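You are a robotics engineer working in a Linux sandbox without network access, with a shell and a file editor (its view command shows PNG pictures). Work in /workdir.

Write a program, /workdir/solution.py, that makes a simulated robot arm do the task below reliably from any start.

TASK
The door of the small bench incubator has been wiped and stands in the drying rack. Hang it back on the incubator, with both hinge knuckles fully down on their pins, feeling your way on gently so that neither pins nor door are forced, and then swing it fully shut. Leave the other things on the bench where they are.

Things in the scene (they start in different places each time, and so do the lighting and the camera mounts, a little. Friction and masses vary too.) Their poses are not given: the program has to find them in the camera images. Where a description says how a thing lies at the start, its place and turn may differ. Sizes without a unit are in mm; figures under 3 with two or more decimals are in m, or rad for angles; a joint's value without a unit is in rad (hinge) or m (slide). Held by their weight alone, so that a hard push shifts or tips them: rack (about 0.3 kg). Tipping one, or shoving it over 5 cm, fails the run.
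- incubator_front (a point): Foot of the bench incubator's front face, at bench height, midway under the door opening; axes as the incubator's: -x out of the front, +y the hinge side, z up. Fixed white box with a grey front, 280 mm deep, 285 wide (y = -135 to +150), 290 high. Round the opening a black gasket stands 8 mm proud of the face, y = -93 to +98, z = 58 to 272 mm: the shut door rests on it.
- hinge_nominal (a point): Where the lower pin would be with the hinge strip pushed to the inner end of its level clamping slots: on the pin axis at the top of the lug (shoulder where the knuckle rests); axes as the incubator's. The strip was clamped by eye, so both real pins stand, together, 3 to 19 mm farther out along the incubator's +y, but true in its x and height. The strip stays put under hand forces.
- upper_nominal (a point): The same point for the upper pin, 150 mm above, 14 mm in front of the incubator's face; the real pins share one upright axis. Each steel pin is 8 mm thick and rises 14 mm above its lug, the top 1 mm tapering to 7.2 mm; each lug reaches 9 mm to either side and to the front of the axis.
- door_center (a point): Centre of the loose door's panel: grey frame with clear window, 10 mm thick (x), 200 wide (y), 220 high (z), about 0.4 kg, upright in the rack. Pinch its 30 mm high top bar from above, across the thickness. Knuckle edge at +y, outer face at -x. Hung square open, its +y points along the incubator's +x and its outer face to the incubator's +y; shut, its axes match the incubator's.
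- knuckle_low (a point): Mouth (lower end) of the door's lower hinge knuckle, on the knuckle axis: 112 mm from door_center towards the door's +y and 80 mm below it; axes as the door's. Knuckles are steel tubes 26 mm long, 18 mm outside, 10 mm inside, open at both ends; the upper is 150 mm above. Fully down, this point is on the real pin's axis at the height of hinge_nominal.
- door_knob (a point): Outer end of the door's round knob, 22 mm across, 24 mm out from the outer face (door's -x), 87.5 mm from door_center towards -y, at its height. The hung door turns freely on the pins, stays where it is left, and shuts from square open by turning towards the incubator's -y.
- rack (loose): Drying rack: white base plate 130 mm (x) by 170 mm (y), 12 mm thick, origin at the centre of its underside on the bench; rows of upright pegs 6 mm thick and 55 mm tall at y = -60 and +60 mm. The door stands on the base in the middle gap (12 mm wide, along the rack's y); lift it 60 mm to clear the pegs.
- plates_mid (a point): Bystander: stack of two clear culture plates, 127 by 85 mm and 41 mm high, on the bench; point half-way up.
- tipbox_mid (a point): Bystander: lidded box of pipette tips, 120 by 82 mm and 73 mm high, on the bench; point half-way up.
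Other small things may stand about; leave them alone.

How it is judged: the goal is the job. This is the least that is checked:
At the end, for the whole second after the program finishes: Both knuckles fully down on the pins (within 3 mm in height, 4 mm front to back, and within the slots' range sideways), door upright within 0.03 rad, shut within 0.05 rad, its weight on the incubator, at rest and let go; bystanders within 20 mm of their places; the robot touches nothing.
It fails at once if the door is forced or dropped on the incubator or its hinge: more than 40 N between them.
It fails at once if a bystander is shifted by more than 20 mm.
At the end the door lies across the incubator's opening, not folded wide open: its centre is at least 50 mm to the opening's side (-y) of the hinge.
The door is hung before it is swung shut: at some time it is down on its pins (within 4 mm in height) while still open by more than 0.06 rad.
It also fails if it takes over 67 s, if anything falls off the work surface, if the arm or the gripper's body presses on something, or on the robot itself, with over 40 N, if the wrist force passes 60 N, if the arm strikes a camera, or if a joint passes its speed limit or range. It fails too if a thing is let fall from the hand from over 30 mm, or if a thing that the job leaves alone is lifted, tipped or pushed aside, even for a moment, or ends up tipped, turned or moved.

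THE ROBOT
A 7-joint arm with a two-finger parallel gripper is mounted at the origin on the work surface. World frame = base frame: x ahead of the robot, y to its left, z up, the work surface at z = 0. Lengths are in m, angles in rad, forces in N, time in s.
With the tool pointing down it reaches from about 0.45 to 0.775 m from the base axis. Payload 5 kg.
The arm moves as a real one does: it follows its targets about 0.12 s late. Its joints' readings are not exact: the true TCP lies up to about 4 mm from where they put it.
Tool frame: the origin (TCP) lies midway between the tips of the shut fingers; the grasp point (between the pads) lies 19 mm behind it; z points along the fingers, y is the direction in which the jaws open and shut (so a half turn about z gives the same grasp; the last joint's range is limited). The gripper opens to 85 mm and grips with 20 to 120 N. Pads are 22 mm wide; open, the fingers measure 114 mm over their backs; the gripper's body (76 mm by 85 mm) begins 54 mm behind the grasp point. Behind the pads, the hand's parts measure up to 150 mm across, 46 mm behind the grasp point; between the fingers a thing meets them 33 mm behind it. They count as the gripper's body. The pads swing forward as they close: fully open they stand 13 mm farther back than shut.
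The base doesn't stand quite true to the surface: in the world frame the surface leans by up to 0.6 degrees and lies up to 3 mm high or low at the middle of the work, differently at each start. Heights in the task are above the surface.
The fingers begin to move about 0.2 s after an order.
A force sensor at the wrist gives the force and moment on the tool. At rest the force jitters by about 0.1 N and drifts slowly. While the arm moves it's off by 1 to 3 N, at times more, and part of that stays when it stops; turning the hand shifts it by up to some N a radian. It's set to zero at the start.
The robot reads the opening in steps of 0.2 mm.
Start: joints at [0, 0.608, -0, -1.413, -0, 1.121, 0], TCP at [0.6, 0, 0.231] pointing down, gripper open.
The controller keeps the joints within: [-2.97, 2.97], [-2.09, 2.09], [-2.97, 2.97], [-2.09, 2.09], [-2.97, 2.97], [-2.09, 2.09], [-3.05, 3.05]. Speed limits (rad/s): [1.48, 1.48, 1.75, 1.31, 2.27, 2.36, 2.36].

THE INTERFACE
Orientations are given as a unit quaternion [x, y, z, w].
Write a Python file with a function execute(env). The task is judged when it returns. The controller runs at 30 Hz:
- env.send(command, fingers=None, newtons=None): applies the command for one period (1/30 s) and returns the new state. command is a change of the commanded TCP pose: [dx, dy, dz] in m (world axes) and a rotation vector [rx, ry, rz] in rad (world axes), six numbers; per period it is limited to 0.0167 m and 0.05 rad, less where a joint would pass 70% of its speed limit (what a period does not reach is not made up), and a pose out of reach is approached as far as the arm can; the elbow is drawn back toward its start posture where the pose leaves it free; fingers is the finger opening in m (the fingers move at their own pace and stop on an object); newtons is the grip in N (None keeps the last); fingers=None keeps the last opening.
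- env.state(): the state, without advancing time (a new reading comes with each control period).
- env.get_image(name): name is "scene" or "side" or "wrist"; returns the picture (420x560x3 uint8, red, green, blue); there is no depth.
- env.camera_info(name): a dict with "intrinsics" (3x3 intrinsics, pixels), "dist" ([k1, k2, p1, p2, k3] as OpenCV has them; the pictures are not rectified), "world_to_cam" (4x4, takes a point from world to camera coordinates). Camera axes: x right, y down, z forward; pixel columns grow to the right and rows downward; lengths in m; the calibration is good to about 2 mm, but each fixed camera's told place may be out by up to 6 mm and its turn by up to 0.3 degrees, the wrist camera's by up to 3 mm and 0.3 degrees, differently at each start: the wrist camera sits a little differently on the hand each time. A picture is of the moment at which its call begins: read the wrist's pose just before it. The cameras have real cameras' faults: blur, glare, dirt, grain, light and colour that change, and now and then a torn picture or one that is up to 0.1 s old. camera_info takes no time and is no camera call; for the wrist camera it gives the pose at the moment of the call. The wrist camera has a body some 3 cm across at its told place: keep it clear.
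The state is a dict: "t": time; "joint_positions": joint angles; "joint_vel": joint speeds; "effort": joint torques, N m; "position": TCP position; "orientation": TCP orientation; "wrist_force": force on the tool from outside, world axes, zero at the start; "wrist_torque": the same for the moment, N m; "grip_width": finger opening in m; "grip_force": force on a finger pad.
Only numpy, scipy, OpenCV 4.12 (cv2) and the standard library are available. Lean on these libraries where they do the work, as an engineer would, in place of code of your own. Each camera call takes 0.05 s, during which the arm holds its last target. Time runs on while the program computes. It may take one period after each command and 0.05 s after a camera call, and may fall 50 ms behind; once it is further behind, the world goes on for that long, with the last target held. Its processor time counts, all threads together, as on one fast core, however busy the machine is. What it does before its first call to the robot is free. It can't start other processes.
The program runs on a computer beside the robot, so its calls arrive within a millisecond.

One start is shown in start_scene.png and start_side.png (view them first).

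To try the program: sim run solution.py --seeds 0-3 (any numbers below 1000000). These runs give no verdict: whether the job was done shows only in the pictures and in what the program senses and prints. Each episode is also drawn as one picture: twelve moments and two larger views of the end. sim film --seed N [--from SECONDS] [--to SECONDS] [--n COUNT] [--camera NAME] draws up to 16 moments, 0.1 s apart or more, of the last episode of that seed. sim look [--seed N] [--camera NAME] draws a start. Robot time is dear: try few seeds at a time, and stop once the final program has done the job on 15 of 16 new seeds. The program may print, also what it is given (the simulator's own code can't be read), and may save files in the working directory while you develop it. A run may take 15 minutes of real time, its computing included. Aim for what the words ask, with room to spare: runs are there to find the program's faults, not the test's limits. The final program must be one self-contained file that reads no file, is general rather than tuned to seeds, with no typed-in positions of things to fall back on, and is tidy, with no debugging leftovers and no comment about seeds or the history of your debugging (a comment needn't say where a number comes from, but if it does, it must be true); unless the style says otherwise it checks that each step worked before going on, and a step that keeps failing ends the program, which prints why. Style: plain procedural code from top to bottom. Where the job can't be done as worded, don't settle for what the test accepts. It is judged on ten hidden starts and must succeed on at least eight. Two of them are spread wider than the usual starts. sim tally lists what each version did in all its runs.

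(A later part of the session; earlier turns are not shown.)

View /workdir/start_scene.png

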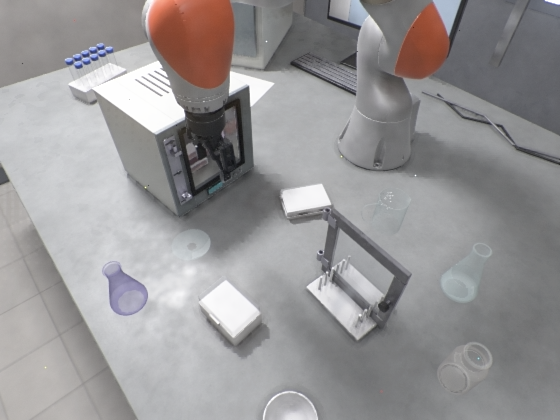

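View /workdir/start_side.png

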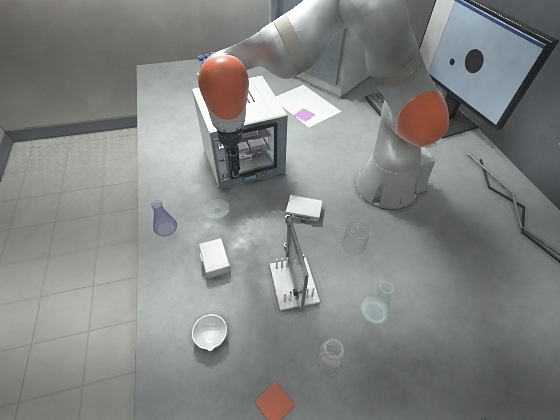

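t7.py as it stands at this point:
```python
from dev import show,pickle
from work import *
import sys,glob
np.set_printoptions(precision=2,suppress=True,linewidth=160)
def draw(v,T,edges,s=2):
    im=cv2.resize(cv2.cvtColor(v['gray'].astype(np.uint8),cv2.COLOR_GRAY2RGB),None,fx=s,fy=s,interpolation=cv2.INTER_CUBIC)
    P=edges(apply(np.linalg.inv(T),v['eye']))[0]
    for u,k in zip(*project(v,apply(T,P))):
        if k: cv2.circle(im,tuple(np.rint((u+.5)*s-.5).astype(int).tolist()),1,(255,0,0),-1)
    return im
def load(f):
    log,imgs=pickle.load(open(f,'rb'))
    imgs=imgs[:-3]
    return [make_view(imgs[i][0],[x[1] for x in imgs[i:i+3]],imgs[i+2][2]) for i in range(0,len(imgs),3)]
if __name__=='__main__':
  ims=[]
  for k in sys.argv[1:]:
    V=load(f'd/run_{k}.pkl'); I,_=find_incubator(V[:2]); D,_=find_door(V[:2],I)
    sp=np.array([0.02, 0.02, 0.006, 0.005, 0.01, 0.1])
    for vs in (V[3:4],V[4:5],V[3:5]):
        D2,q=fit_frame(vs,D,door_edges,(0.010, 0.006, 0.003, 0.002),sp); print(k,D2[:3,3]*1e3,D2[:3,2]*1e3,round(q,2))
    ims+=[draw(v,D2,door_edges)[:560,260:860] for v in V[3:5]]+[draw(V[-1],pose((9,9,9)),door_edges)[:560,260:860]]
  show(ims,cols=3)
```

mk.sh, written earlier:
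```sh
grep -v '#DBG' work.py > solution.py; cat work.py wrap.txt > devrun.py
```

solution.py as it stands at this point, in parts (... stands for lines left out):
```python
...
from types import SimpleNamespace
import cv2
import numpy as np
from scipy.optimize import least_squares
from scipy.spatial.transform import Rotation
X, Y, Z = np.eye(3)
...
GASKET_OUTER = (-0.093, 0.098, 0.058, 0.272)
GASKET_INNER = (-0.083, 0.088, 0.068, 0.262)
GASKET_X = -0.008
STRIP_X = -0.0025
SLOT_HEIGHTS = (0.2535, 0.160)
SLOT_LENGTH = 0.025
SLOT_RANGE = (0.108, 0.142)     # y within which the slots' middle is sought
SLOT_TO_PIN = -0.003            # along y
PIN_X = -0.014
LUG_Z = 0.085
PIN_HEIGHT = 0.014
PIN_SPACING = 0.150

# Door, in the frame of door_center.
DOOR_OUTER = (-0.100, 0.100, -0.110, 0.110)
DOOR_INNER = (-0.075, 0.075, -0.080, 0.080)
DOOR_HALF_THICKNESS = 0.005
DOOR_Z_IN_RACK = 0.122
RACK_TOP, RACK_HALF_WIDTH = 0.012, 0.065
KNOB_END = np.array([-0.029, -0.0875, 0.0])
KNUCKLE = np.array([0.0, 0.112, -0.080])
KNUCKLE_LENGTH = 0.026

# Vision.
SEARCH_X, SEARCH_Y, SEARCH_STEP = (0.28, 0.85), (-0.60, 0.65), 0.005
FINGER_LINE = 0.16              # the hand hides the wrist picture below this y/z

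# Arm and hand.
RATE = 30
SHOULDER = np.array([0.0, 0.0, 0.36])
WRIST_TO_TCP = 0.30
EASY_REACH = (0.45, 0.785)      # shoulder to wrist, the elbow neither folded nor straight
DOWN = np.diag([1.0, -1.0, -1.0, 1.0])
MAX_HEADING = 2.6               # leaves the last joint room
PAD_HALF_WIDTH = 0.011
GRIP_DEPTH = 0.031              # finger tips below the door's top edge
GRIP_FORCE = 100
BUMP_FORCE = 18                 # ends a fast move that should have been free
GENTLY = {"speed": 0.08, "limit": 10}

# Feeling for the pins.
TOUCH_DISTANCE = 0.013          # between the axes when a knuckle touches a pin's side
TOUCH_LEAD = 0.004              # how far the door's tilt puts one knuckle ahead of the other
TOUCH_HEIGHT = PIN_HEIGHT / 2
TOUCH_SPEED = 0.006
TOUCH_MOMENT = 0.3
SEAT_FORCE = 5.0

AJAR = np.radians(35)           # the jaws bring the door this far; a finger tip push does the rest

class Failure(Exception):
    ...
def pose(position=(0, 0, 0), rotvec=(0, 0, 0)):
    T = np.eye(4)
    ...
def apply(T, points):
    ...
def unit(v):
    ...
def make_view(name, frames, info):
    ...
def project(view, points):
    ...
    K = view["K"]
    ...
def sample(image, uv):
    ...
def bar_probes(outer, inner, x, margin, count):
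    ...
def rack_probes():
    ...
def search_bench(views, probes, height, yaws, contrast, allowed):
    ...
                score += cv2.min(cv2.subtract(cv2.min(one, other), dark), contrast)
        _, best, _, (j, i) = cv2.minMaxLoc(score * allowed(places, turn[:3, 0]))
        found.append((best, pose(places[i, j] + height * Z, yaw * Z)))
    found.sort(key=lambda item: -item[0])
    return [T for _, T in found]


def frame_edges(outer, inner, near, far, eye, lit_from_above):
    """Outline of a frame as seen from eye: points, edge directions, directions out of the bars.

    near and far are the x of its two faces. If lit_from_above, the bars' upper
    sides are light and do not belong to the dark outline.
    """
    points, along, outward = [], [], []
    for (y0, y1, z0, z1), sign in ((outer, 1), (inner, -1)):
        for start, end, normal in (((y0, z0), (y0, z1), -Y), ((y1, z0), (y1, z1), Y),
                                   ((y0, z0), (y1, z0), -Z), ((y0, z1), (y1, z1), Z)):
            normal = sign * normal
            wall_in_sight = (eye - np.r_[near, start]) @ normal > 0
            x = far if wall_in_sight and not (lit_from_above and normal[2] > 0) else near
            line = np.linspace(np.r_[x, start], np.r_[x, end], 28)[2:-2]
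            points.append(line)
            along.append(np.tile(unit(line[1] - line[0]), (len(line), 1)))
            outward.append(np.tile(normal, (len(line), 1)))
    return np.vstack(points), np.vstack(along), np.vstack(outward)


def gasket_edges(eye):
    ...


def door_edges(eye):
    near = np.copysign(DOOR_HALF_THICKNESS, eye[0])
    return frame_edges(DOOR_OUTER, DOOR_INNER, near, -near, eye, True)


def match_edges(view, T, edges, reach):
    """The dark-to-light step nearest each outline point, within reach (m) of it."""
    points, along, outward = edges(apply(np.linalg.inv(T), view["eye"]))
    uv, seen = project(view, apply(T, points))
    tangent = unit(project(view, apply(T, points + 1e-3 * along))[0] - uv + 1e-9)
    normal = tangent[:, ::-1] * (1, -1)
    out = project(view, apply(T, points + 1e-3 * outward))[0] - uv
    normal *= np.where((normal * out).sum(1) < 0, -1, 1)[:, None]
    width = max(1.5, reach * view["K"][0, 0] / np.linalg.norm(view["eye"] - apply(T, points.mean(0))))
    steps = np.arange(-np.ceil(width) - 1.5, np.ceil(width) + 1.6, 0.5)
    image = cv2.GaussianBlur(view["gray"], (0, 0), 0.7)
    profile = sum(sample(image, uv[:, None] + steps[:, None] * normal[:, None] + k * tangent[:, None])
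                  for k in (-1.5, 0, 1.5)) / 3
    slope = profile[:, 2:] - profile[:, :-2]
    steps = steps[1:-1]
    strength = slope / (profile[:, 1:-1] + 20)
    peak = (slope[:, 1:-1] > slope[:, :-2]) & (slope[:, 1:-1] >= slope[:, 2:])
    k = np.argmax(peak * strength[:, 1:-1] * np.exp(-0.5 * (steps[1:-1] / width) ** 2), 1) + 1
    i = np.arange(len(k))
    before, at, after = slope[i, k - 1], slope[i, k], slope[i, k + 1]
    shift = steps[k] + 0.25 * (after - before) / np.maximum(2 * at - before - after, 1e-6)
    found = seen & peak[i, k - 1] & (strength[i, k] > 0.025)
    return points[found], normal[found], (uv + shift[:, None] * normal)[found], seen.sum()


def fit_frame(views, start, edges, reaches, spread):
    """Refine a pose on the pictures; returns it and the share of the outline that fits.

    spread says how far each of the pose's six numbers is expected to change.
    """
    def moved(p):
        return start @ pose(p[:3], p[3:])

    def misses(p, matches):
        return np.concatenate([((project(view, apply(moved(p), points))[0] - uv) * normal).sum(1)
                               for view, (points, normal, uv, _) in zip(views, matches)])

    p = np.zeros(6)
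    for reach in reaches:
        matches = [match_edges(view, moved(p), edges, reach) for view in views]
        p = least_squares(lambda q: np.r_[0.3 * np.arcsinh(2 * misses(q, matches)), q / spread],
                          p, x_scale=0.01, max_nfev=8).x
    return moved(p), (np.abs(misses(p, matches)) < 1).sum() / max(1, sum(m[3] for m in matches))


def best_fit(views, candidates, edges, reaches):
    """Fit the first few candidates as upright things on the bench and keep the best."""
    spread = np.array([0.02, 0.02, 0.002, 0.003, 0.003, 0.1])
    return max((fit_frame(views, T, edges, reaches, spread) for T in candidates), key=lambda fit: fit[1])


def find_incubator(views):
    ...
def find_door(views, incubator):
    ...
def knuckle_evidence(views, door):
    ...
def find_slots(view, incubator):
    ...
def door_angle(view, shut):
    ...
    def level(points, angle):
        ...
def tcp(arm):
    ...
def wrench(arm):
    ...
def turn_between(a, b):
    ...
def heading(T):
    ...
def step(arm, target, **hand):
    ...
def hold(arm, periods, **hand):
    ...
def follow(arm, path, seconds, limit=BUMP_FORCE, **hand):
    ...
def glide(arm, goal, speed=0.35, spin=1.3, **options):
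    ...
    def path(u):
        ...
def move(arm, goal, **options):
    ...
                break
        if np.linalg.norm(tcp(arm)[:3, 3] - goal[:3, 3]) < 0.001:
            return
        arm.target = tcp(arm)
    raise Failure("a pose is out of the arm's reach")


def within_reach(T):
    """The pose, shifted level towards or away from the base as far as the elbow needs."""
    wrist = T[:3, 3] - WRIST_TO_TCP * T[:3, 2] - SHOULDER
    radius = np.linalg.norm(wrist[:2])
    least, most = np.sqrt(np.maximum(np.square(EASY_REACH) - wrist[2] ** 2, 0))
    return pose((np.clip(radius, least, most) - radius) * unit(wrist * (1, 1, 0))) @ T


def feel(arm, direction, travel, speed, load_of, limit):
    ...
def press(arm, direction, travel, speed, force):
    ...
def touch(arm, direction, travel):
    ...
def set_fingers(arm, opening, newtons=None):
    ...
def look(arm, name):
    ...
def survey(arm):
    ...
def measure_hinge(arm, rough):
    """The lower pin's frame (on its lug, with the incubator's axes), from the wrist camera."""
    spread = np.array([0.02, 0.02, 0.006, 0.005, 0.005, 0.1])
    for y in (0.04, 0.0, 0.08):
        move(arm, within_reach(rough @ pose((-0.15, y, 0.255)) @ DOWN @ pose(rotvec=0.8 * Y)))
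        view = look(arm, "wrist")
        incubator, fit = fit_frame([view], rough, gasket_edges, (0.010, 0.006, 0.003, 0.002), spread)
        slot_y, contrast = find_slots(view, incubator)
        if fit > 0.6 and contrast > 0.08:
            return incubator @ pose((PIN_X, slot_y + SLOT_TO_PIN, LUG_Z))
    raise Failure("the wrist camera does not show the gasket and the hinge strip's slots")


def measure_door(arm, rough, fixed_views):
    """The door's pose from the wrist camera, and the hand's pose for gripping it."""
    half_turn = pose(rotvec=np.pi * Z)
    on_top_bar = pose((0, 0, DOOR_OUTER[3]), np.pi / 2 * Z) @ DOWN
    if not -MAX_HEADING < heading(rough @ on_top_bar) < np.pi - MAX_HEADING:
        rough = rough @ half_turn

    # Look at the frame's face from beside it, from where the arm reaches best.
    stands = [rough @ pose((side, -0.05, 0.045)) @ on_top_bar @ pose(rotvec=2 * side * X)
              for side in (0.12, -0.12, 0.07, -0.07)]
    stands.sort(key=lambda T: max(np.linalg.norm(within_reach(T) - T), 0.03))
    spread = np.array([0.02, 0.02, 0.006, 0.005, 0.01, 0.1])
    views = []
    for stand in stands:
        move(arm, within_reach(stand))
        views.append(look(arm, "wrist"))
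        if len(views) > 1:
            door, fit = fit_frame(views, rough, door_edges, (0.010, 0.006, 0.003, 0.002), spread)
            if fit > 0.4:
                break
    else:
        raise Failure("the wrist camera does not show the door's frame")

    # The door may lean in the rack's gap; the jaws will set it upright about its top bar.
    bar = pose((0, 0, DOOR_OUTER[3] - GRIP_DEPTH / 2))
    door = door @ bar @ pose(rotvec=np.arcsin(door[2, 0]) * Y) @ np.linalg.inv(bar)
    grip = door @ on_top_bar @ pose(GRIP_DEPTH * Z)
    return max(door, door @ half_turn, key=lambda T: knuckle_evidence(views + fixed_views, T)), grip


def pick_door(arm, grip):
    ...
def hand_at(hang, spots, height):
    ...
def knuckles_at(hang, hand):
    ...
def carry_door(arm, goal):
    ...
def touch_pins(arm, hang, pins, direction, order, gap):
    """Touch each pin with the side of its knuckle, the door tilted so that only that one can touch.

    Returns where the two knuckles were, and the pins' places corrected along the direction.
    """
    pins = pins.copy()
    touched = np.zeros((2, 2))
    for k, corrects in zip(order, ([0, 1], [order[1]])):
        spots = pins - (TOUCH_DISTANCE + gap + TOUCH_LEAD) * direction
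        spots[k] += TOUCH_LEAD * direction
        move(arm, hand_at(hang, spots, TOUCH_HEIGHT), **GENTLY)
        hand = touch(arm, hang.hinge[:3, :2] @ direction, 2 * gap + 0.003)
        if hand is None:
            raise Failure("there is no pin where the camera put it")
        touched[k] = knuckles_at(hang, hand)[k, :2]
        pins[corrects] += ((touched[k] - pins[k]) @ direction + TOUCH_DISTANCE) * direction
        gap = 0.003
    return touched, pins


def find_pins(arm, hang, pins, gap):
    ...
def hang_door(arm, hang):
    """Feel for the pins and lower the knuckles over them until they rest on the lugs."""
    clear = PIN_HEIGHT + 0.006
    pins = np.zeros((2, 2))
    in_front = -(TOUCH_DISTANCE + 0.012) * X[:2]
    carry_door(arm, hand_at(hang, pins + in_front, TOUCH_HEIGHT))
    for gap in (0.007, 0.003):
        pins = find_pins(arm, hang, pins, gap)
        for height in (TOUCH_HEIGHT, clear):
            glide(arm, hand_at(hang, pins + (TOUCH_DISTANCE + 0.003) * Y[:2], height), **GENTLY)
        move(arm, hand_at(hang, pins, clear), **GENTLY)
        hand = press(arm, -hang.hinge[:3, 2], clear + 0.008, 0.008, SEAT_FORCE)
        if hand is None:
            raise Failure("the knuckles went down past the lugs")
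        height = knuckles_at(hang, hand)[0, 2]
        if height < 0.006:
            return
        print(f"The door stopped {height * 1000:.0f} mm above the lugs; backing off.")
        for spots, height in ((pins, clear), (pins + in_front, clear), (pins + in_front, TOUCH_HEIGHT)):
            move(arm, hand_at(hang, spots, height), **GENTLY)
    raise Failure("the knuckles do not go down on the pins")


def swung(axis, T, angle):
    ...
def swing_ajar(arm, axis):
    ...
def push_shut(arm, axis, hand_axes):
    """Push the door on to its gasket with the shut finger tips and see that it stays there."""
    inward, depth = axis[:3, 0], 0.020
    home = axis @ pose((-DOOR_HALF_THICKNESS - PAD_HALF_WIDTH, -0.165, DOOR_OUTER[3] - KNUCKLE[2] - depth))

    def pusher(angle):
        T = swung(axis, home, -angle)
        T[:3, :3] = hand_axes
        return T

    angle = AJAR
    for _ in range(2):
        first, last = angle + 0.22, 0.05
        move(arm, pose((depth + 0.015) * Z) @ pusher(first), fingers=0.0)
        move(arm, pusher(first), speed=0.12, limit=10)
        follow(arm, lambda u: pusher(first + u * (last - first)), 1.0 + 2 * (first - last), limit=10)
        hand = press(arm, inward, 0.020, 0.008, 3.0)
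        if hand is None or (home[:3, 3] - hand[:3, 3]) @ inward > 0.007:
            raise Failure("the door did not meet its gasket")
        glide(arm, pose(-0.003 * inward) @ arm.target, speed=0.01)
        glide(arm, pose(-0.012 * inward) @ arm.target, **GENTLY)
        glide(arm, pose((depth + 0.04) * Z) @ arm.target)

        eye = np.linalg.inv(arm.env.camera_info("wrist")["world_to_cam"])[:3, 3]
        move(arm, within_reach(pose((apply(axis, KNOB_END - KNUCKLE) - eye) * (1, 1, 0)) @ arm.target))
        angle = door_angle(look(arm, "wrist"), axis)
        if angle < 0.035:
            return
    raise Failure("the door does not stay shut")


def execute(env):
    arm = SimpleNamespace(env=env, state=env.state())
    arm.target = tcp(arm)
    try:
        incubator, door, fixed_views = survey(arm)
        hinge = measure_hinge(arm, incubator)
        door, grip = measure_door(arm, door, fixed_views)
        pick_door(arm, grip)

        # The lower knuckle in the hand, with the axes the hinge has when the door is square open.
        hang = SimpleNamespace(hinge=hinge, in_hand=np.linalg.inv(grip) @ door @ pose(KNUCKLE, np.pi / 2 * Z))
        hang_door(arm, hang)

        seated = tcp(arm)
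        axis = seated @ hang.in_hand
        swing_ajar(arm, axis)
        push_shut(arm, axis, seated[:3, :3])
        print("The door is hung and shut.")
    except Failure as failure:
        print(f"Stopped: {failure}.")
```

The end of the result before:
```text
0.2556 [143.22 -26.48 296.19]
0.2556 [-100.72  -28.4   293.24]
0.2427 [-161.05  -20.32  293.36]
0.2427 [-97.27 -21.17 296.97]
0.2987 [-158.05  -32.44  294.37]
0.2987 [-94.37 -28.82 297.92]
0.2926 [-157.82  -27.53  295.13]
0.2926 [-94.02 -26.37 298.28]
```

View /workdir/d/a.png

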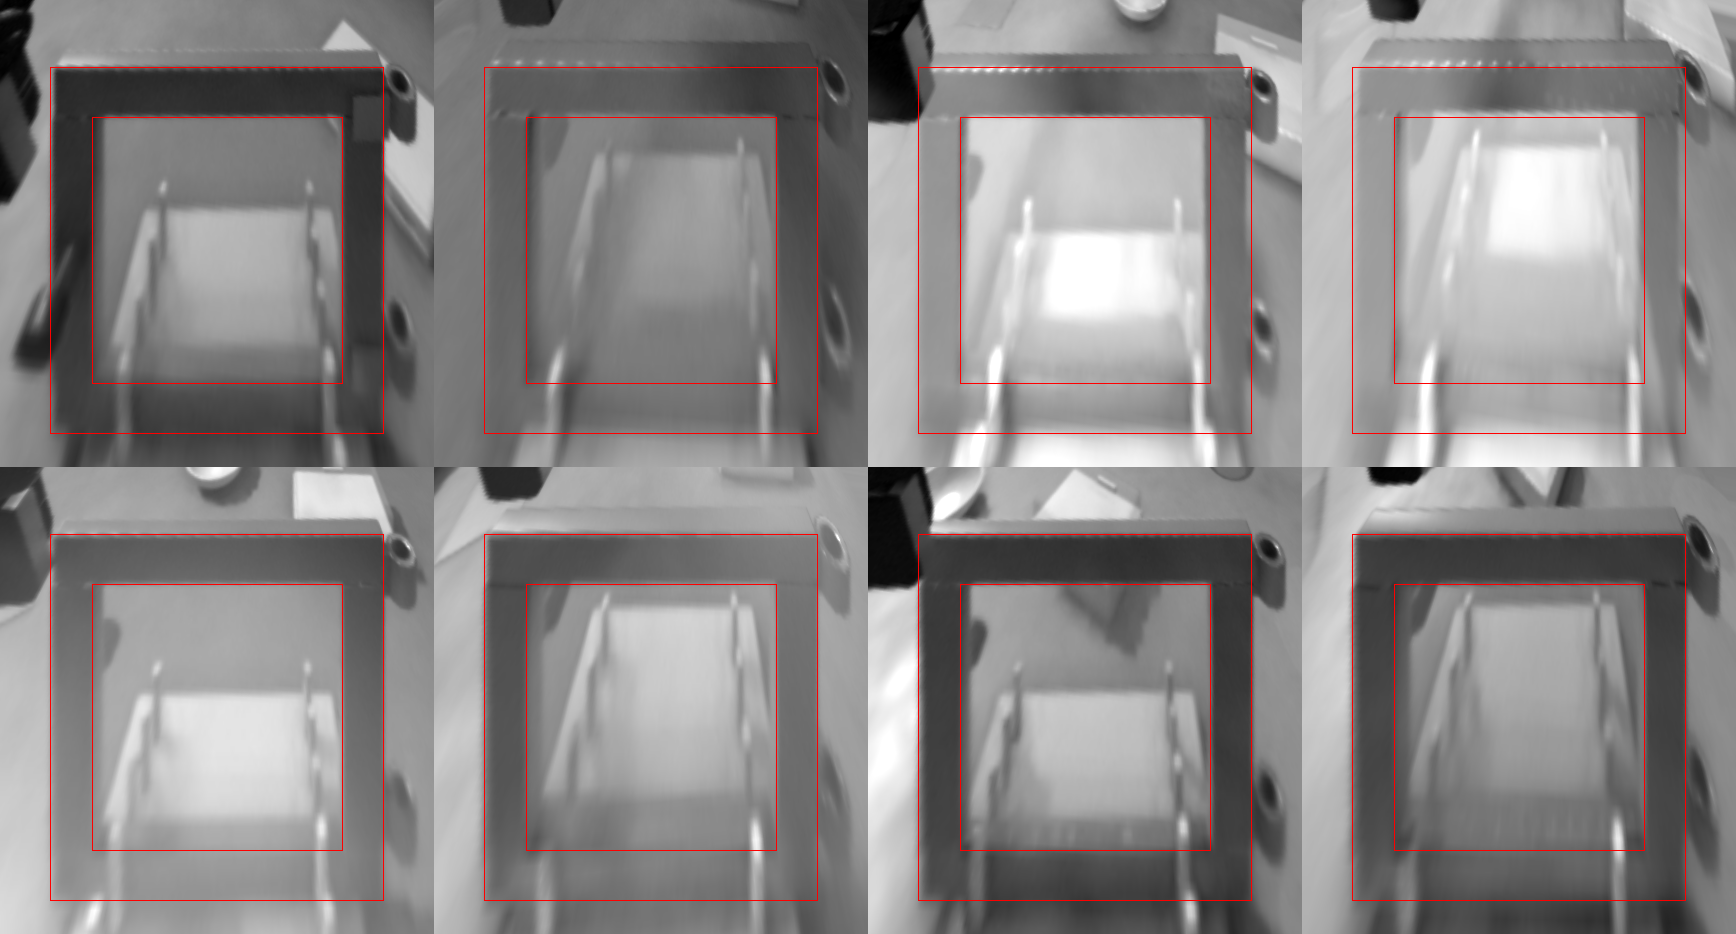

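```bash
cd /workdir; python3 - <<'E'
s=open('work.py').read()
a=s.index("def frame_edges(");b=s.index("def match_edges(")
s=s[:a]+'''def frame_sides(outer, inner):
    """The eight sides of a frame's bars: (y, z) of both ends and the direction out of the bar."""
    return [(start, end, sign * outward)
            for (y0, y1, z0, z1), sign in ((outer, 1), (inner, -1))
            for start, end, outward in (((y0, z0), (y0, z1), -Y), ((y1, z0), (y1, z1), Y),
                                        ((y0, z0), (y1, z0), -Z), ((y0, z1), (y1, z1), Z))]


def outline_edge(side, near, far, eye):
    """Of a side's edges on the near and far face (x), the one that bounds the bar as seen from eye."""
    start, end, outward = side
    x = far if (eye - np.r_[near, start]) @ outward > 0 else near
    return np.r_[x, start], np.r_[x, end], outward, True


def gasket_edges(eye):
    """Edges as (start, end, direction out of the bar, whether the bar is surely the darker side)."""
    return [outline_edge(side, GASKET_X, 0.0, eye) for side in frame_sides(GASKET_OUTER, GASKET_INNER)]


def door_edges(eye):
    """As gasket_edges. The door's top is shiny, and reflections hide the window's lower edge."""
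    near = np.copysign(DOOR_HALF_THICKNESS, eye[0])
    edges = []
    for start, end, outward in frame_sides(DOOR_OUTER, DOOR_INNER):
        if outward[2] <= 0:
            edges.append(outline_edge((start, end, outward), near, -near, eye))
        elif start[1] > 0:
            edges += [(np.r_[x, start], np.r_[x, end], outward, x == near) for x in (near, -near)]
    return edges


'''+s[b:]
s=s.replace('''    """The dark-to-light step nearest each outline point, within reach (m) of it."""
    points, along, outward = edges(apply(np.linalg.inv(T), view["eye"]))
''','''    """For points along the edges, the step in brightness found within reach (m) of each."""
    start, end, outward, darker = (np.repeat(part, EDGE_POINTS, axis=0)
                                   for part in zip(*edges(apply(np.linalg.inv(T), view["eye"]))))
    points = start + (end - start) * np.resize(np.linspace(0.07, 0.93, EDGE_POINTS), len(start))[:, None]
    along = unit(end - start)
''')
s=s.replace('''    slope = profile[:, 2:] - profile[:, :-2]
''','''    slope = profile[:, 2:] - profile[:, :-2]
    slope = np.where(darker[:, None], slope, np.abs(slope))
''')
s=s.replace("FINGER_LINE =","EDGE_POINTS = 24\nFINGER_LINE =")
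s=s.replace("within_reach(T) - T), 0.03))","within_reach(T) - T), 0.07))")
s=s.replace("TOUCH_HEIGHT = PIN_HEIGHT / 2","TOUCH_HEIGHT = 0.008            # of the knuckles above the lugs").replace("clear = PIN_HEIGHT + 0.006","clear = PIN_HEIGHT + 0.008").replace("if height < 0.006:","if height < 0.55 * PIN_HEIGHT:")
s=s.replace("SLOT_TO_PIN = -0.003 ","SLOT_TO_PIN = -0.0045")
open('work.py','w').write(s)
E
cat > t9.py <<'E'
from t7 import *
import time
rng=np.random.default_rng(0)
for f in sorted(glob.glob('d/run_*')):
    V=load(f); I,qi=find_incubator(V[:2]); D,qd=find_door(V[:2],I)
    print(f,round(qi,2),round(qd,2))
    for name,vs,T,ed,sp,amp in (('I',V[2:3],I,gasket_edges,np.array([0.02, 0.02, 0.006, 0.005, 0.005, 0.1]),np.array([.02,.02,.008,0,0,.05])),('D',V[3:5],D,door_edges,np.array([0.02, 0.02, 0.006, 0.005, 0.01, 0.1]),np.array([.012,.012,.007,0,0,.05]))):
      for R in ((0.010, 0.006, 0.003, 0.002),(0.02,0.012,0.008,0.005,0.003,0.002)):
        T0,q0=fit_frame(vs,T,ed,R,sp); E=[];t=time.process_time()
        for k in range(12):
            p=rng.uniform(-1,1,6)*amp
            T1,q=fit_frame(vs,T0@pose(p[:3],p[3:]),ed,R,sp); E.append((np.linalg.norm(T1[:3,3]-T0[:3,3])*1e3,q))
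        E=np.array(E);E=E[np.argsort(-E[:,0])]
        print('  ',name,len(R),T0[:3,3]*1e3,round(q0,2),'med',np.median(E[:,0]).round(1),E[:3].ravel(),round((time.process_time()-t)/12,2))
E
python3 t9.py
```

```text
d/run_0.2427.pkl 0.76 0.59
   I 4 [ 555.92 -161.86   -0.85] 0.94 med 6.2 [27.47  0.36 26.87  0.41 17.57  0.38] 0.05
   I 6 [ 555.95 -161.86   -0.83] 0.94 med 0.4 [31.84  0.4  17.01  0.79  6.26  0.8 ] 0.07
   D 4 [492.01 331.46 121.22] 0.52 med 3.0 [15.76  0.26 15.45  0.46  5.94  0.5 ] 0.08
   D 6 [492.02 331.41 121.2 ] 0.52 med 0.2 [3.2  0.58 3.05 0.59 0.61 0.52] 0.13
d/run_0.2556.pkl 0.9 0.59
   I 4 [ 504.37 -113.75   -1.8 ] 0.93 med 0.4 [22.65  0.49 22.01  0.31 17.77  0.48] 0.04
   I 6 [ 504.36 -113.76   -1.8 ] 0.93 med 0.4 [22.84  0.59  0.44  0.93  0.42  0.93] 0.07
   D 4 [447.94 253.75 119.88] 0.58 med 0.1 [12.74  0.35  9.    0.45  0.2   0.57] 0.07
   D 6 [447.96 253.75 119.88] 0.58 med 0.1 [9.83 0.45 9.82 0.47 8.76 0.51] 0.12
d/run_0.2792.pkl 0.73 0.5
   I 4 [ 545.93 -183.04   -1.63] 0.96 med 0.3 [26.56  0.43 23.13  0.43 17.31  0.73] 0.04
   I 6 [ 545.92 -183.05   -1.65] 0.96 med 0.3 [34.62  0.42 23.26  0.6   0.37  0.95] 0.06
   D 4 [516.52 434.63 122.46] 0.48 med 5.7 [16.15  0.52 15.27  0.42 12.02  0.53] 0.05
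   D 6 [516.51 434.64 122.46] 0.48 med 1.8 [16.04  0.5  15.77  0.49 10.49  0.37] 0.1
d/run_0.2926.pkl 0.93 0.66
   I 4 [ 499.61 -185.86   -4.57] 0.83 med 11.5 [23.08  0.49 18.58  0.21 18.51  0.21] 0.05
   I 6 [ 499.62 -185.87   -4.58] 0.84 med 0.4 [27.55  0.44  0.41  0.85  0.4   0.86] 0.07
   D 4 [568.29 183.6  117.39] 0.58 med 0.8 [13.61  0.31  8.45  0.43  7.07  0.51] 0.08
   D 6 [565.25 180.28 121.83] 0.6 med 0.9 [7.26 0.46 4.87 0.5  4.78 0.49] 0.13
d/run_0.2987.pkl 0.76 0.55
   I 4 [ 526.53 -180.23   -5.96] 0.94 med 0.5 [25.63  0.55 21.15  0.58 19.39  0.51] 0.04
   I 6 [ 526.52 -180.24   -5.97] 0.94 med 0.4 [19.49  0.51 19.38  0.51  0.44  0.96] 0.06
   D 4 [485.21 376.79 121.55] 0.47 med 4.4 [10.82  0.44 10.58  0.35 10.56  0.34] 0.07
   D 6 [486.47 379.6  118.68] 0.58 med 2.7 [3.39 0.52 3.34 0.53 3.23 0.52] 0.13
```

```bash
cd /workdir; python3 - <<'E'
s=open('work.py').read()
a=s.index("def match_edges(");b=s.index("def fit_frame(")
s=s[:a]+'''def edge_profiles(view, T, edges, reach):
    """For points along the edges in sight: the rise in brightness across them, out to reach (m)."""
    start, end, outward, darker = (np.repeat(part, EDGE_POINTS, axis=0)
                                   for part in zip(*edges(apply(np.linalg.inv(T), view["eye"]))))
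    points = start + (end - start) * np.resize(np.linspace(0.07, 0.93, EDGE_POINTS), len(start))[:, None]
    uv, seen = project(view, apply(T, points))
    tangent = unit(project(view, apply(T, points + 1e-3 * unit(end - start)))[0] - uv + 1e-9)
    normal = tangent[:, ::-1] * (1, -1)
    out = project(view, apply(T, points + 1e-3 * outward))[0] - uv
    normal *= np.where((normal * out).sum(1) < 0, -1, 1)[:, None]

    width = max(1.5, reach * view["K"][0, 0] / np.linalg.norm(view["eye"] - apply(T, points.mean(0))))
    steps = np.arange(-np.ceil(width) - 1.5, np.ceil(width) + 1.6, 0.5)
    image = cv2.GaussianBlur(view["gray"], (0, 0), 0.7)
    across = uv[:, None] + steps[:, None] * normal[:, None]
    profile = sum(sample(image, across + k * tangent[:, None]) for k in (-1.5, 0, 1.5)) / 3
    slope = profile[:, 2:] - profile[:, :-2]
    slope = np.where(darker[:, None], slope, np.abs(slope))
    return SimpleNamespace(points=points[seen], uv=uv[seen], normal=normal[seen], width=width, steps=steps[1:-1],
                           slope=slope[seen], strength=(slope / (profile[:, 1:-1] + 20))[seen])


def scan_frame(views, start, edges, span):
    """The pose within span (x, y, z, turn about z) of start whose edges lie on the most contrast."""
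    def moved(p):
        return start @ pose(p[:3], p[3] * Z)

    axes = [np.linspace(-limit, limit, count) for limit, count in zip(span, (15, 15, 9, 9))]
    grid = np.stack(np.meshgrid(*axes), -1).reshape(-1, 4).astype(np.float32)
    score = np.zeros(len(grid))
    for view in views:
        e = edge_profiles(view, start, edges, 2.5 * span[0])
        gain = np.array([((project(view, apply(moved(p), e.points))[0] - e.uv) * e.normal).sum(1) / 1e-4
                         for p in 1e-4 * np.eye(4)], np.float32)
        index = np.rint(2 * (grid @ gain - e.steps[0])).astype(int).clip(0, len(e.steps) - 1)
        score += np.tanh(e.strength / 0.06)[np.arange(len(e.points)), index].sum(1)
    return moved(grid[np.argmax(score)])


def match_edges(view, T, edges, reach):
    """Edge points, their normals in the picture, where they were found, and how many were sought."""
    e = edge_profiles(view, T, edges, reach)
    peak = (e.slope[:, 1:-1] > e.slope[:, :-2]) & (e.slope[:, 1:-1] >= e.slope[:, 2:])
    k = np.argmax(peak * e.strength[:, 1:-1] * np.exp(-0.5 * (e.steps[1:-1] / e.width) ** 2), 1) + 1
    i = np.arange(len(k))
    before, at, after = e.slope[i, k - 1], e.slope[i, k], e.slope[i, k + 1]
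    shift = e.steps[k] + 0.25 * (after - before) / np.maximum(2 * at - before - after, 1e-6)
    found = peak[i, k - 1] & (e.strength[i, k] > 0.025)
    return e.points[found], e.normal[found], (e.uv + shift[:, None] * e.normal)[found], len(k)


'''+s[b:]
s=s.replace('''def best_fit(''','''def close_fit(views, rough, edges, spread):
    """Fit a roughly known frame on the wrist camera's pictures, scanning first so as not to mistake an edge."""
    for span in ((0.024, 0.024, 0.010, 0.08), (0.010, 0.010, 0.006, 0.04)):
        rough = scan_frame(views, rough, edges, span)
    return fit_frame(views, rough, edges, (0.003, 0.002, 0.002), np.array(spread))


def best_fit(''')
s=s.replace('''    spread = np.array([0.02, 0.02, 0.006, 0.005, 0.005, 0.1])\n''','').replace('''    spread = np.array([0.02, 0.02, 0.006, 0.005, 0.01, 0.1])\n''','')
s=s.replace("fit_frame([view], rough, gasket_edges, (0.010, 0.006, 0.003, 0.002), spread)","close_fit([view], rough, gasket_edges, (0.02, 0.02, 0.01, 0.005, 0.005, 0.1))")
s=s.replace("fit_frame(views, rough, door_edges, (0.010, 0.006, 0.003, 0.002), spread)","close_fit(views, rough, door_edges, (0.02, 0.02, 0.01, 0.005, 0.01, 0.1))")
open('work.py','w').write(s)
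t=open('t9.py').read()
t=t.replace("((0.010, 0.006, 0.003, 0.002),(0.02,0.012,0.008,0.005,0.003,0.002))","((),)").replace("fit_frame(","close_fit(").replace(",R,sp",",sp").replace("0.006","0.01")
open('t9.py','w').write(t)
E
OMP_NUM_THREADS=1 OPENBLAS_NUM_THREADS=1 python3 t9.py
```

```text
d/run_0.2427.pkl 0.76 0.59
   I 0 [ 555.88 -161.88   -0.75] 0.92 med 0.3 [2.6  0.73 1.26 0.84 1.24 0.84] 0.19
   D 0 [492.02 333.77 119.12] 0.58 med 2.8 [2.97 0.53 2.96 0.53 2.88 0.53] 0.29
d/run_0.2556.pkl 0.9 0.59
   I 0 [ 504.37 -113.75   -1.78] 0.92 med 0.4 [0.4  0.94 0.39 0.94 0.39 0.93] 0.15
   D 0 [447.88 253.88 119.88] 0.57 med 0.1 [0.18 0.57 0.16 0.57 0.15 0.57] 0.32
d/run_0.2792.pkl 0.73 0.5
   I 0 [ 545.93 -183.06   -1.68] 0.96 med 0.3 [0.34 0.96 0.34 0.96 0.33 0.96] 0.15
   D 0 [515.57 434.76 123.51] 0.48 med 1.5 [1.56 0.48 1.52 0.48 1.51 0.48] 0.27
d/run_0.2926.pkl 0.93 0.66
   I 0 [ 499.62 -185.86   -4.55] 0.84 med 0.4 [0.39 0.85 0.39 0.85 0.39 0.85] 0.17
   D 0 [565.07 180.36 122.29] 0.61 med 0.5 [0.72 0.6  0.71 0.6  0.68 0.6 ] 0.31
d/run_0.2987.pkl 0.76 0.55
   I 0 [ 526.49 -180.33   -6.09] 0.94 med 0.3 [0.34 0.95 0.34 0.95 0.34 0.95] 0.18
   D 0 [486.54 379.82 118.69] 0.59 med 0.5 [4.55 0.49 4.07 0.48 3.51 0.51] 0.35
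```

```bash
cd /workdir; sh mk.sh; sim run devrun.py --seeds 5-12 | grep -v rise
```

```text
seed 5: ran (40.86 s, 1.44 s of it while the program computed)
  peaks (forces smoothed over 0.04 s; joint_speed as a share of its limit): {'wrist_N': 6.52, 'joint_speed': 0.58}
  printed:
    survey 0.9348958333333334 0.4947916666666667
    incubator [0.9583 0.1144 0.2351] [ 0.5403 -0.1323 -0.0043] [ 0.0003 -0.005   1.    ] [-0.004  -0.0012 -0.0024]
    door 0.5 [0.5836 0.2257 0.121 ] [-0.0006 -0.0016  1.    ] [-0.008  -0.001  -0.0035]
    ends 0.95451164 -2.0618421636420816
    grip 0.008424 [ 0.4297 -0.2701  4.2929 -0.0842 -0.1239  0.055 ]
    weight 4.180201781497609
    pins 23.9 [2.4003 0.0922 1.9514 0.7517]
    seat 28.0 0.41356702724215655
    shut 39.3 3.3280007928585253 0.010000000000000002
    The door is hung and shut.
    log 0.3143
seed 6: ran (41.6 s, 1.75 s of it while the program computed)
  peaks (forces smoothed over 0.04 s; joint_speed as a share of its limit): {'wrist_N': 6.11, 'joint_speed': 0.59}
  printed:
    survey 0.8880208333333334 0.6822916666666666
    incubator [0.9219 0.1289 0.2069] [ 0.5273 -0.1735  0.0009] [ 0.0043 -0.0028  1.    ] [-0.0027  0.0066  0.0035]
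    door 0.51 [0.6126 0.2147 0.1254] [0.0043 0.0019 1.    ] [-0.0055 -0.0007  0.0036]
    ends 0.44823742 -2.028355854809776
    grip 0.008268 [-0.3052 -0.4507  5.4821 -0.0735  0.1577 -0.0476]
    weight 3.4604918696968414
    pins 24.6 [4.9371 0.356  4.4009 1.1984]
    seat 28.5 1.9408956048931336
    shut 39.9 2.200510226996791 0.022000000000000006
    The door is hung and shut.
    log 0.2689
seed 7: ran (42.83 s, 1.52 s of it while the program computed)
  peaks (forces smoothed over 0.04 s; joint_speed as a share of its limit): {'wrist_N': 7.13, 'joint_speed': 0.59}
  printed:
    survey 0.8463541666666666 0.6822916666666666
    incubator [0.8906 0.1164 0.1991] [ 0.5377 -0.1189 -0.0006] [ 0.0012 -0.0023  1.    ] [ 0.001  -0.0057 -0.0057]
    door 0.6 [0.5373 0.3558 0.123 ] [0.0055 0.0012 1.    ] [ 0.0001 -0.002  -0.0045]
    ends 1.8113108 -1.7197047680961384
    grip 0.008424 [-1.1786 -0.7586  5.4169 -0.2708  0.4582 -0.0201]
    weight 3.8976926379810943
    pins 25.1 [3.265  0.3225 3.4387 0.0678]
    seat 29.5 -1.4278312798379489
    shut 41.2 -0.36128741288890337 0.006000000000000005
    The door is hung and shut.
    log 0.2954
seed 8: ran (44.39 s, 1.41 s of it while the program computed)
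  peaks (forces smoothed over 0.04 s; joint_speed as a share of its limit): {'wrist_N': 7.59, 'joint_speed': 0.7}
  printed:
    survey 0.7916666666666666 0.6197916666666666
    incubator [0.9688 0.1274 0.3609] [ 0.5012 -0.1105 -0.0019] [0.0036 0.0006 1.    ] [0.0004 0.009  0.0026]
    door 0.54 [0.4727 0.3168 0.1194] [0.0028 0.0005 1.    ] [-0.0034  0.0015 -0.0002]
    ends 1.7066135 -2.3678832611004577
    grip 0.008579999999999999 [-1.574  -0.055   6.2181  0.0795  0.675   0.0008]
    weight 3.8714081075916216
    pins 26.7 [ 1.3199 -0.2147  1.6165  0.0785]
    seat 31.0 -1.2823933909743013
    shut 42.7 0.11203115447788906 0.010000000000000002
    The door is hung and shut.
    log 0.2696
seed 9: ran (44.65 s, 1.6 s of it while the program computed)
  peaks (forces smoothed over 0.04 s; joint_speed as a share of its limit): {'wrist_N': 6.89, 'joint_speed': 0.7}
  printed:
    survey 0.8098958333333334 0.5546875
    incubator [0.9583 0.1249 0.1203] [ 0.5218 -0.1814 -0.0004] [0.0049 0.0026 1.    ] [-0.0064 -0.0156 -0.0032]
    door 0.6 [0.5189 0.353  0.1187] [0.0004 0.0026 1.    ] [-0.0043 -0.0037 -0.0072]
    ends 0.92954254 -2.40248445225668
    grip 0.008424 [-0.6941 -0.2883  5.3    -0.0452  0.2158 -0.0669]
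    weight 4.9386704018102865
    pins 27.2 [2.5027 1.8581 2.902  2.5534]
    seat 31.6 -2.394155008567961
    shut 43.0 2.8322720985962397 0.013999999999999999
    The door is hung and shut.
    log 0.2953
seed 10: ran (45.13 s, 1.58 s of it while the program computed)
  peaks (forces smoothed over 0.04 s; joint_speed as a share of its limit): {'wrist_N': 11.07, 'joint_speed': 0.7}
  printed:
    survey 0.8619791666666666 0.7291666666666666
    incubator [0.9635 0.1216 0.3207] [ 0.5559 -0.19   -0.004 ] [ 0.0039 -0.0025  1.    ] [ 0.0007 -0.0045 -0.0032]
    door 0.59 [0.4344 0.2718 0.1213] [ 0.0006 -0.0003  1.    ] [ 0.003   0.0018 -0.0001]
    ends 0.64993954 -2.1205923168769205
    grip 0.008579999999999999 [-2.1299  0.0143  7.705  -0.0588  0.8766 -0.0054]
    weight 5.130735097647508
    pins 27.5 [ 0.0025 -1.636  -0.3621 -1.2853]
    seat 31.7 -0.4843679673238732
    shut 43.5 -0.7806495503517583 0.010000000000000002
    The door is hung and shut.
    log 0.3067
seed 11: ran (43.33 s, 1.25 s of it while the program computed)
  peaks (forces smoothed over 0.04 s; joint_speed as a share of its limit): {'wrist_N': 5.51, 'joint_speed': 0.7}
  printed:
    survey 0.7083333333333334 0.5911458333333334
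    incubator [0.9635 0.1159 0.3407] [ 0.5229 -0.16   -0.0058] [0.0007 0.0019 1.    ] [-0.0036 -0.0008 -0.0076]
    door 0.52 [0.5709 0.2022 0.1154] [-0.0015  0.      1.    ] [-0.0065  0.0024 -0.0105]
    ends 1.978447 -1.5107747430916687
    grip 0.008579999999999999 [ 0.5328 -0.0571  4.0567  0.0886 -0.1547  0.0261]
    weight 4.1202358220346875
    pins 25.4 [-2.31    0.91   -2.3175  1.1917]
    seat 29.6 -0.01998986035534056
    shut 41.7 -3.7809321492382626 -0.005999999999999998
    The door is hung and shut.
    log 0.2764
seed 12: ran (42.03 s, 1.28 s of it while the program computed)
  peaks (forces smoothed over 0.04 s; joint_speed as a share of its limit): {'wrist_N': 6.59, 'joint_speed': 0.59}
  printed:
    survey 0.875 0.7447916666666666
    incubator [0.8646 0.1184 0.4018] [ 0.5242 -0.115   0.0028] [-0.0032  0.0042  1.    ] [-0.0018 -0.0021  0.0001]
    door 0.56 [0.5762 0.278  0.12  ] [-0.0012  0.0013  1.    ] [-0.001  -0.0015 -0.0024]
    ends 0.587842 -2.1059096358641085
    grip 0.008579999999999999 [-1.6551 -0.0422  5.3647 -0.0348  0.586  -0.034 ]
    weight 5.118606579556877
    pins 24.2 [ 1.6451 -0.4545  2.1733 -0.514 ]
    seat 28.8 -3.6955490118853462
    shut 40.4 0.6175573341354695 -0.0019999999999999983
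    The door is hung and shut.
    log 0.3173
seed 5 drawn, picture: /workdir/pics/film_29_5.png
seed 6 drawn, picture: /workdir/pics/film_29_6.png
seed 7 drawn, picture: /workdir/pics/film_29_7.png
seed 8 drawn, picture: /workdir/pics/film_29_8.png
seed 9 drawn, picture: /workdir/pics/film_29_9.png
seed 10 drawn, picture: /workdir/pics/film_29_10.png
seed 11 drawn, picture: /workdir/pics/film_29_11.png
seed 12 drawn, picture: /workdir/pics/film_29_12.png
8 run
```

```bash
cd /workdir; python3 - <<'E'
s=open('work.py').read()
s=s.replace('''        move(arm, hand_at(hang, spots, TOUCH_HEIGHT), **GENTLY)
        hand = touch(arm, hang.hinge[:3, :2] @ direction, 2 * gap + 0.003)
        if hand is None:
            raise Failure("there is no pin where the camera put it")
''','''        for _ in range(2):
            move(arm, hand_at(hang, spots, TOUCH_HEIGHT), **GENTLY)
            hand = touch(arm, hang.hinge[:3, :2] @ direction, 2 * gap + 0.004)
            if hand is not None:
                break
            print("The knuckle passed over the pin; trying lower.")
            move(arm, hand_at(hang, spots, TOUCH_HEIGHT), **GENTLY)
            hang.hinge = hang.hinge @ pose(-0.005 * Z)
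        else:
            raise Failure("there is no pin where the camera put it")
''')
s=s.replace('''        move(arm, hand_at(hang, pins, clear), **GENTLY)
        hand = press(arm, -hang.hinge[:3, 2], clear + 0.008,''','''        move_exactly(arm, hand_at(hang, pins, clear), **GENTLY)
        hand = press(arm, -hang.hinge[:3, 2], clear + 0.011,''')
s=s.replace('''def within_reach(''','''def move_exactly(arm, goal, **options):
    """Go to a pose, then take out the small error that is left."""
    move(arm, goal, **options)
    hold(arm, 6)
    arm.target = tcp(arm)
    glide(arm, goal, **options)


def within_reach(''')
s=s.replace("TOUCH_HEIGHT = 0.008 ","TOUCH_HEIGHT = 0.007 ").replace("contrast > 0.08","contrast > 0.06")
s=s.replace('''        seated = tcp(arm)
        axis = seated @ hang.in_hand
''','''        # Across the slots the camera knows the hinge best; along them and in height, the hand does.
        seated = tcp(arm)
        axis = hang.hinge @ pose(knuckles_at(hang, seated)[0] * (0, 1, 1))
''').replace("Across the slots the camera knows the hinge best; along them and in height, the hand does.","The hinge's axis: front to back as the camera saw it, sideways and in height as it was felt.")
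open('work.py','w').write(s)
E
cat > t10.py <<'E'
from t7 import *
for f in sorted(glob.glob('d/run_*')):
    V=load(f); I,qi=find_incubator(V[:2]); D,qd=find_door(V[:2],I)
    log,_=pickle.load(open(f,'rb')); q=np.array([s['joint_positions'] for c,s in log])
    I2,_=close_fit(V[2:3],I,gasket_edges,(0.02, 0.02, 0.01, 0.005, 0.005, 0.1))
    I3=scan_frame(V[:2],I,gasket_edges,(.024,.024,.006,.08))
    e=lambda T:(np.linalg.inv(I2)@T)
    print(f[6:12],e(I)[:3,3]*1e3,e(I)[1,0].round(3),e(I3)[:3,3]*1e3,e(I3)[1,0].round(3),np.abs(q).max(0))
E
python3 t10.py
sh mk.sh
python3 - <<'E'
s=open('/workdir/devrun.py').read()
# forced faults: reversed hand, hinge believed 8 mm too high, first pin estimate spoiled
s=s.replace("MAX_HEADING = 2.6","MAX_HEADING = 1.0").replace("        door, grip = measure_door","        hinge = hinge @ pose(0.008 * Z)\n        door, grip = measure_door")
s=s.replace("        pins = find_pins(arm, hang, pins, gap)\n","        pins = find_pins(arm, hang, pins, gap) + (gap > 0.005) * np.array([-0.0015, 0.002])\n")
open('/workdir/faults.py','w').write(s)
E
sim run faults.py --seeds 9
```

```text
0.2427 [-6.11  0.53  3.14] 0.003 [-6.11  0.53  6.14] 0.003 [0.7  0.9  0.36 1.95 0.48 1.52 2.05]
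0.2556 [ 0.65  0.74 -1.32] -0.004 [ 0.65  0.74 -1.32] -0.004 [0.68 0.86 0.28 1.93 0.64 1.63 2.16]
0.2689 [ 6.58  2.95 -3.52] -0.01 [ 3.15  2.97 -0.52] -0.05 [0.67 0.8  0.36 1.72 0.54 1.52 2.33]
0.2696 [ 8.95 -1.19 -2.6 ] -0.02 [12.31 -4.68 -4.11] -0.02 [1.01 0.98 0.3  1.85 0.6  1.69 2.81]
0.2764 [-1.33  3.47  7.63] 0.007 [-8.21  6.84 12.13] 0.027 [0.55 1.01 0.36 1.92 0.49 1.78 2.09]
0.2792 [-2.47 -2.57  3.27] -0.001 [ 0.96 -2.57  3.28] -0.001 [0.9  1.03 0.37 1.91 0.48 1.94 2.15]
0.2926 [ 0.53 -0.05  1.97] 0.005 [ 7.41 -3.46 -2.5 ] -0.015 [0.59 0.67 0.34 1.9  0.62 1.52 2.12]
0.2953 [-14.94   7.88   3.25] 0.023 [-8.02  4.63 -1.29] 0.023 [0.98 1.01 0.33 1.78 0.64 1.73 2.76]
0.2954 [-5.61 -1.4   5.64] -0.009 [-12.44   2.08  11.64] 0.031 [0.75 0.82 0.34 1.78 0.49 1.52 2.1 ]
0.2987 [-16.16   9.26   8.18] -0.02 [-26.47   9.46  14.15] 0.06 [0.99 0.83 0.37 1.72 0.48 1.52 2.55]
0.3067 [-4.4  -1.16  3.16] -0.01 [-0.97 -1.18 -1.33] -0.01 [0.95 0.89 0.38 1.98 0.49 1.59 2.59]
0.3143 [-1.47  3.88  2.38] 0.009 [ 1.97  3.91 -0.61] 0.009 [0.71 0.81 0.35 1.73 0.5  1.52 2.33]
0.3173 [-2.29  1.57 -0.06] -0.012 [-5.71  1.62  2.95] -0.012 [0.8  0.82 0.34 1.77 0.48 1.52 2.45]
seed 9: ran (51.01 s, 1.49 s of it while the program computed)
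  peaks (forces smoothed over 0.04 s; joint_speed as a share of its limit): {'wrist_N': 6.62, 'joint_speed': 0.7}
  printed:
    survey 0.8098958333333334 0.5546875
    incubator [0.9583 0.1249 0.1203] [ 0.5218 -0.1814 -0.0004] [0.0049 0.0026 1.    ] [-0.0064 -0.0156 -0.0032]
    door 0.61 [0.5198 0.3554 0.1183] [ 0.001  -0.0003  1.    ] [-0.0033 -0.0014 -0.0076]
    ends -1.3486834 0.7325531915964589
    grip 0.008424 [-0.8352 -0.4635  5.4558  0.0029  0.4589 -0.019 ]
    weight 4.993937415654041
    The knuckle passed over the pin; trying lower.
      rise [0.0092 0.0218 0.144  0.2542 0.3794] -0.56
      rise [0.0048 0.0123 0.0085 0.2068 0.4728] -0.25
      rise [0.0121 0.0143 0.1111 0.2397 0.3405] -0.5
      rise [0.0137 0.126  0.1976 0.2856 0.3425] -0.83
    pins 32.2 [-1.5549  3.7346 -0.6428  4.3897]
    seat 37.7 -6.320788461171512
    shut 49.4 0.04766854718642504 0.006000000000000005
    The door is hung and shut.
    log 0.2953
seed 9 drawn, picture: /workdir/pics/film_30_9.png
1 run
```

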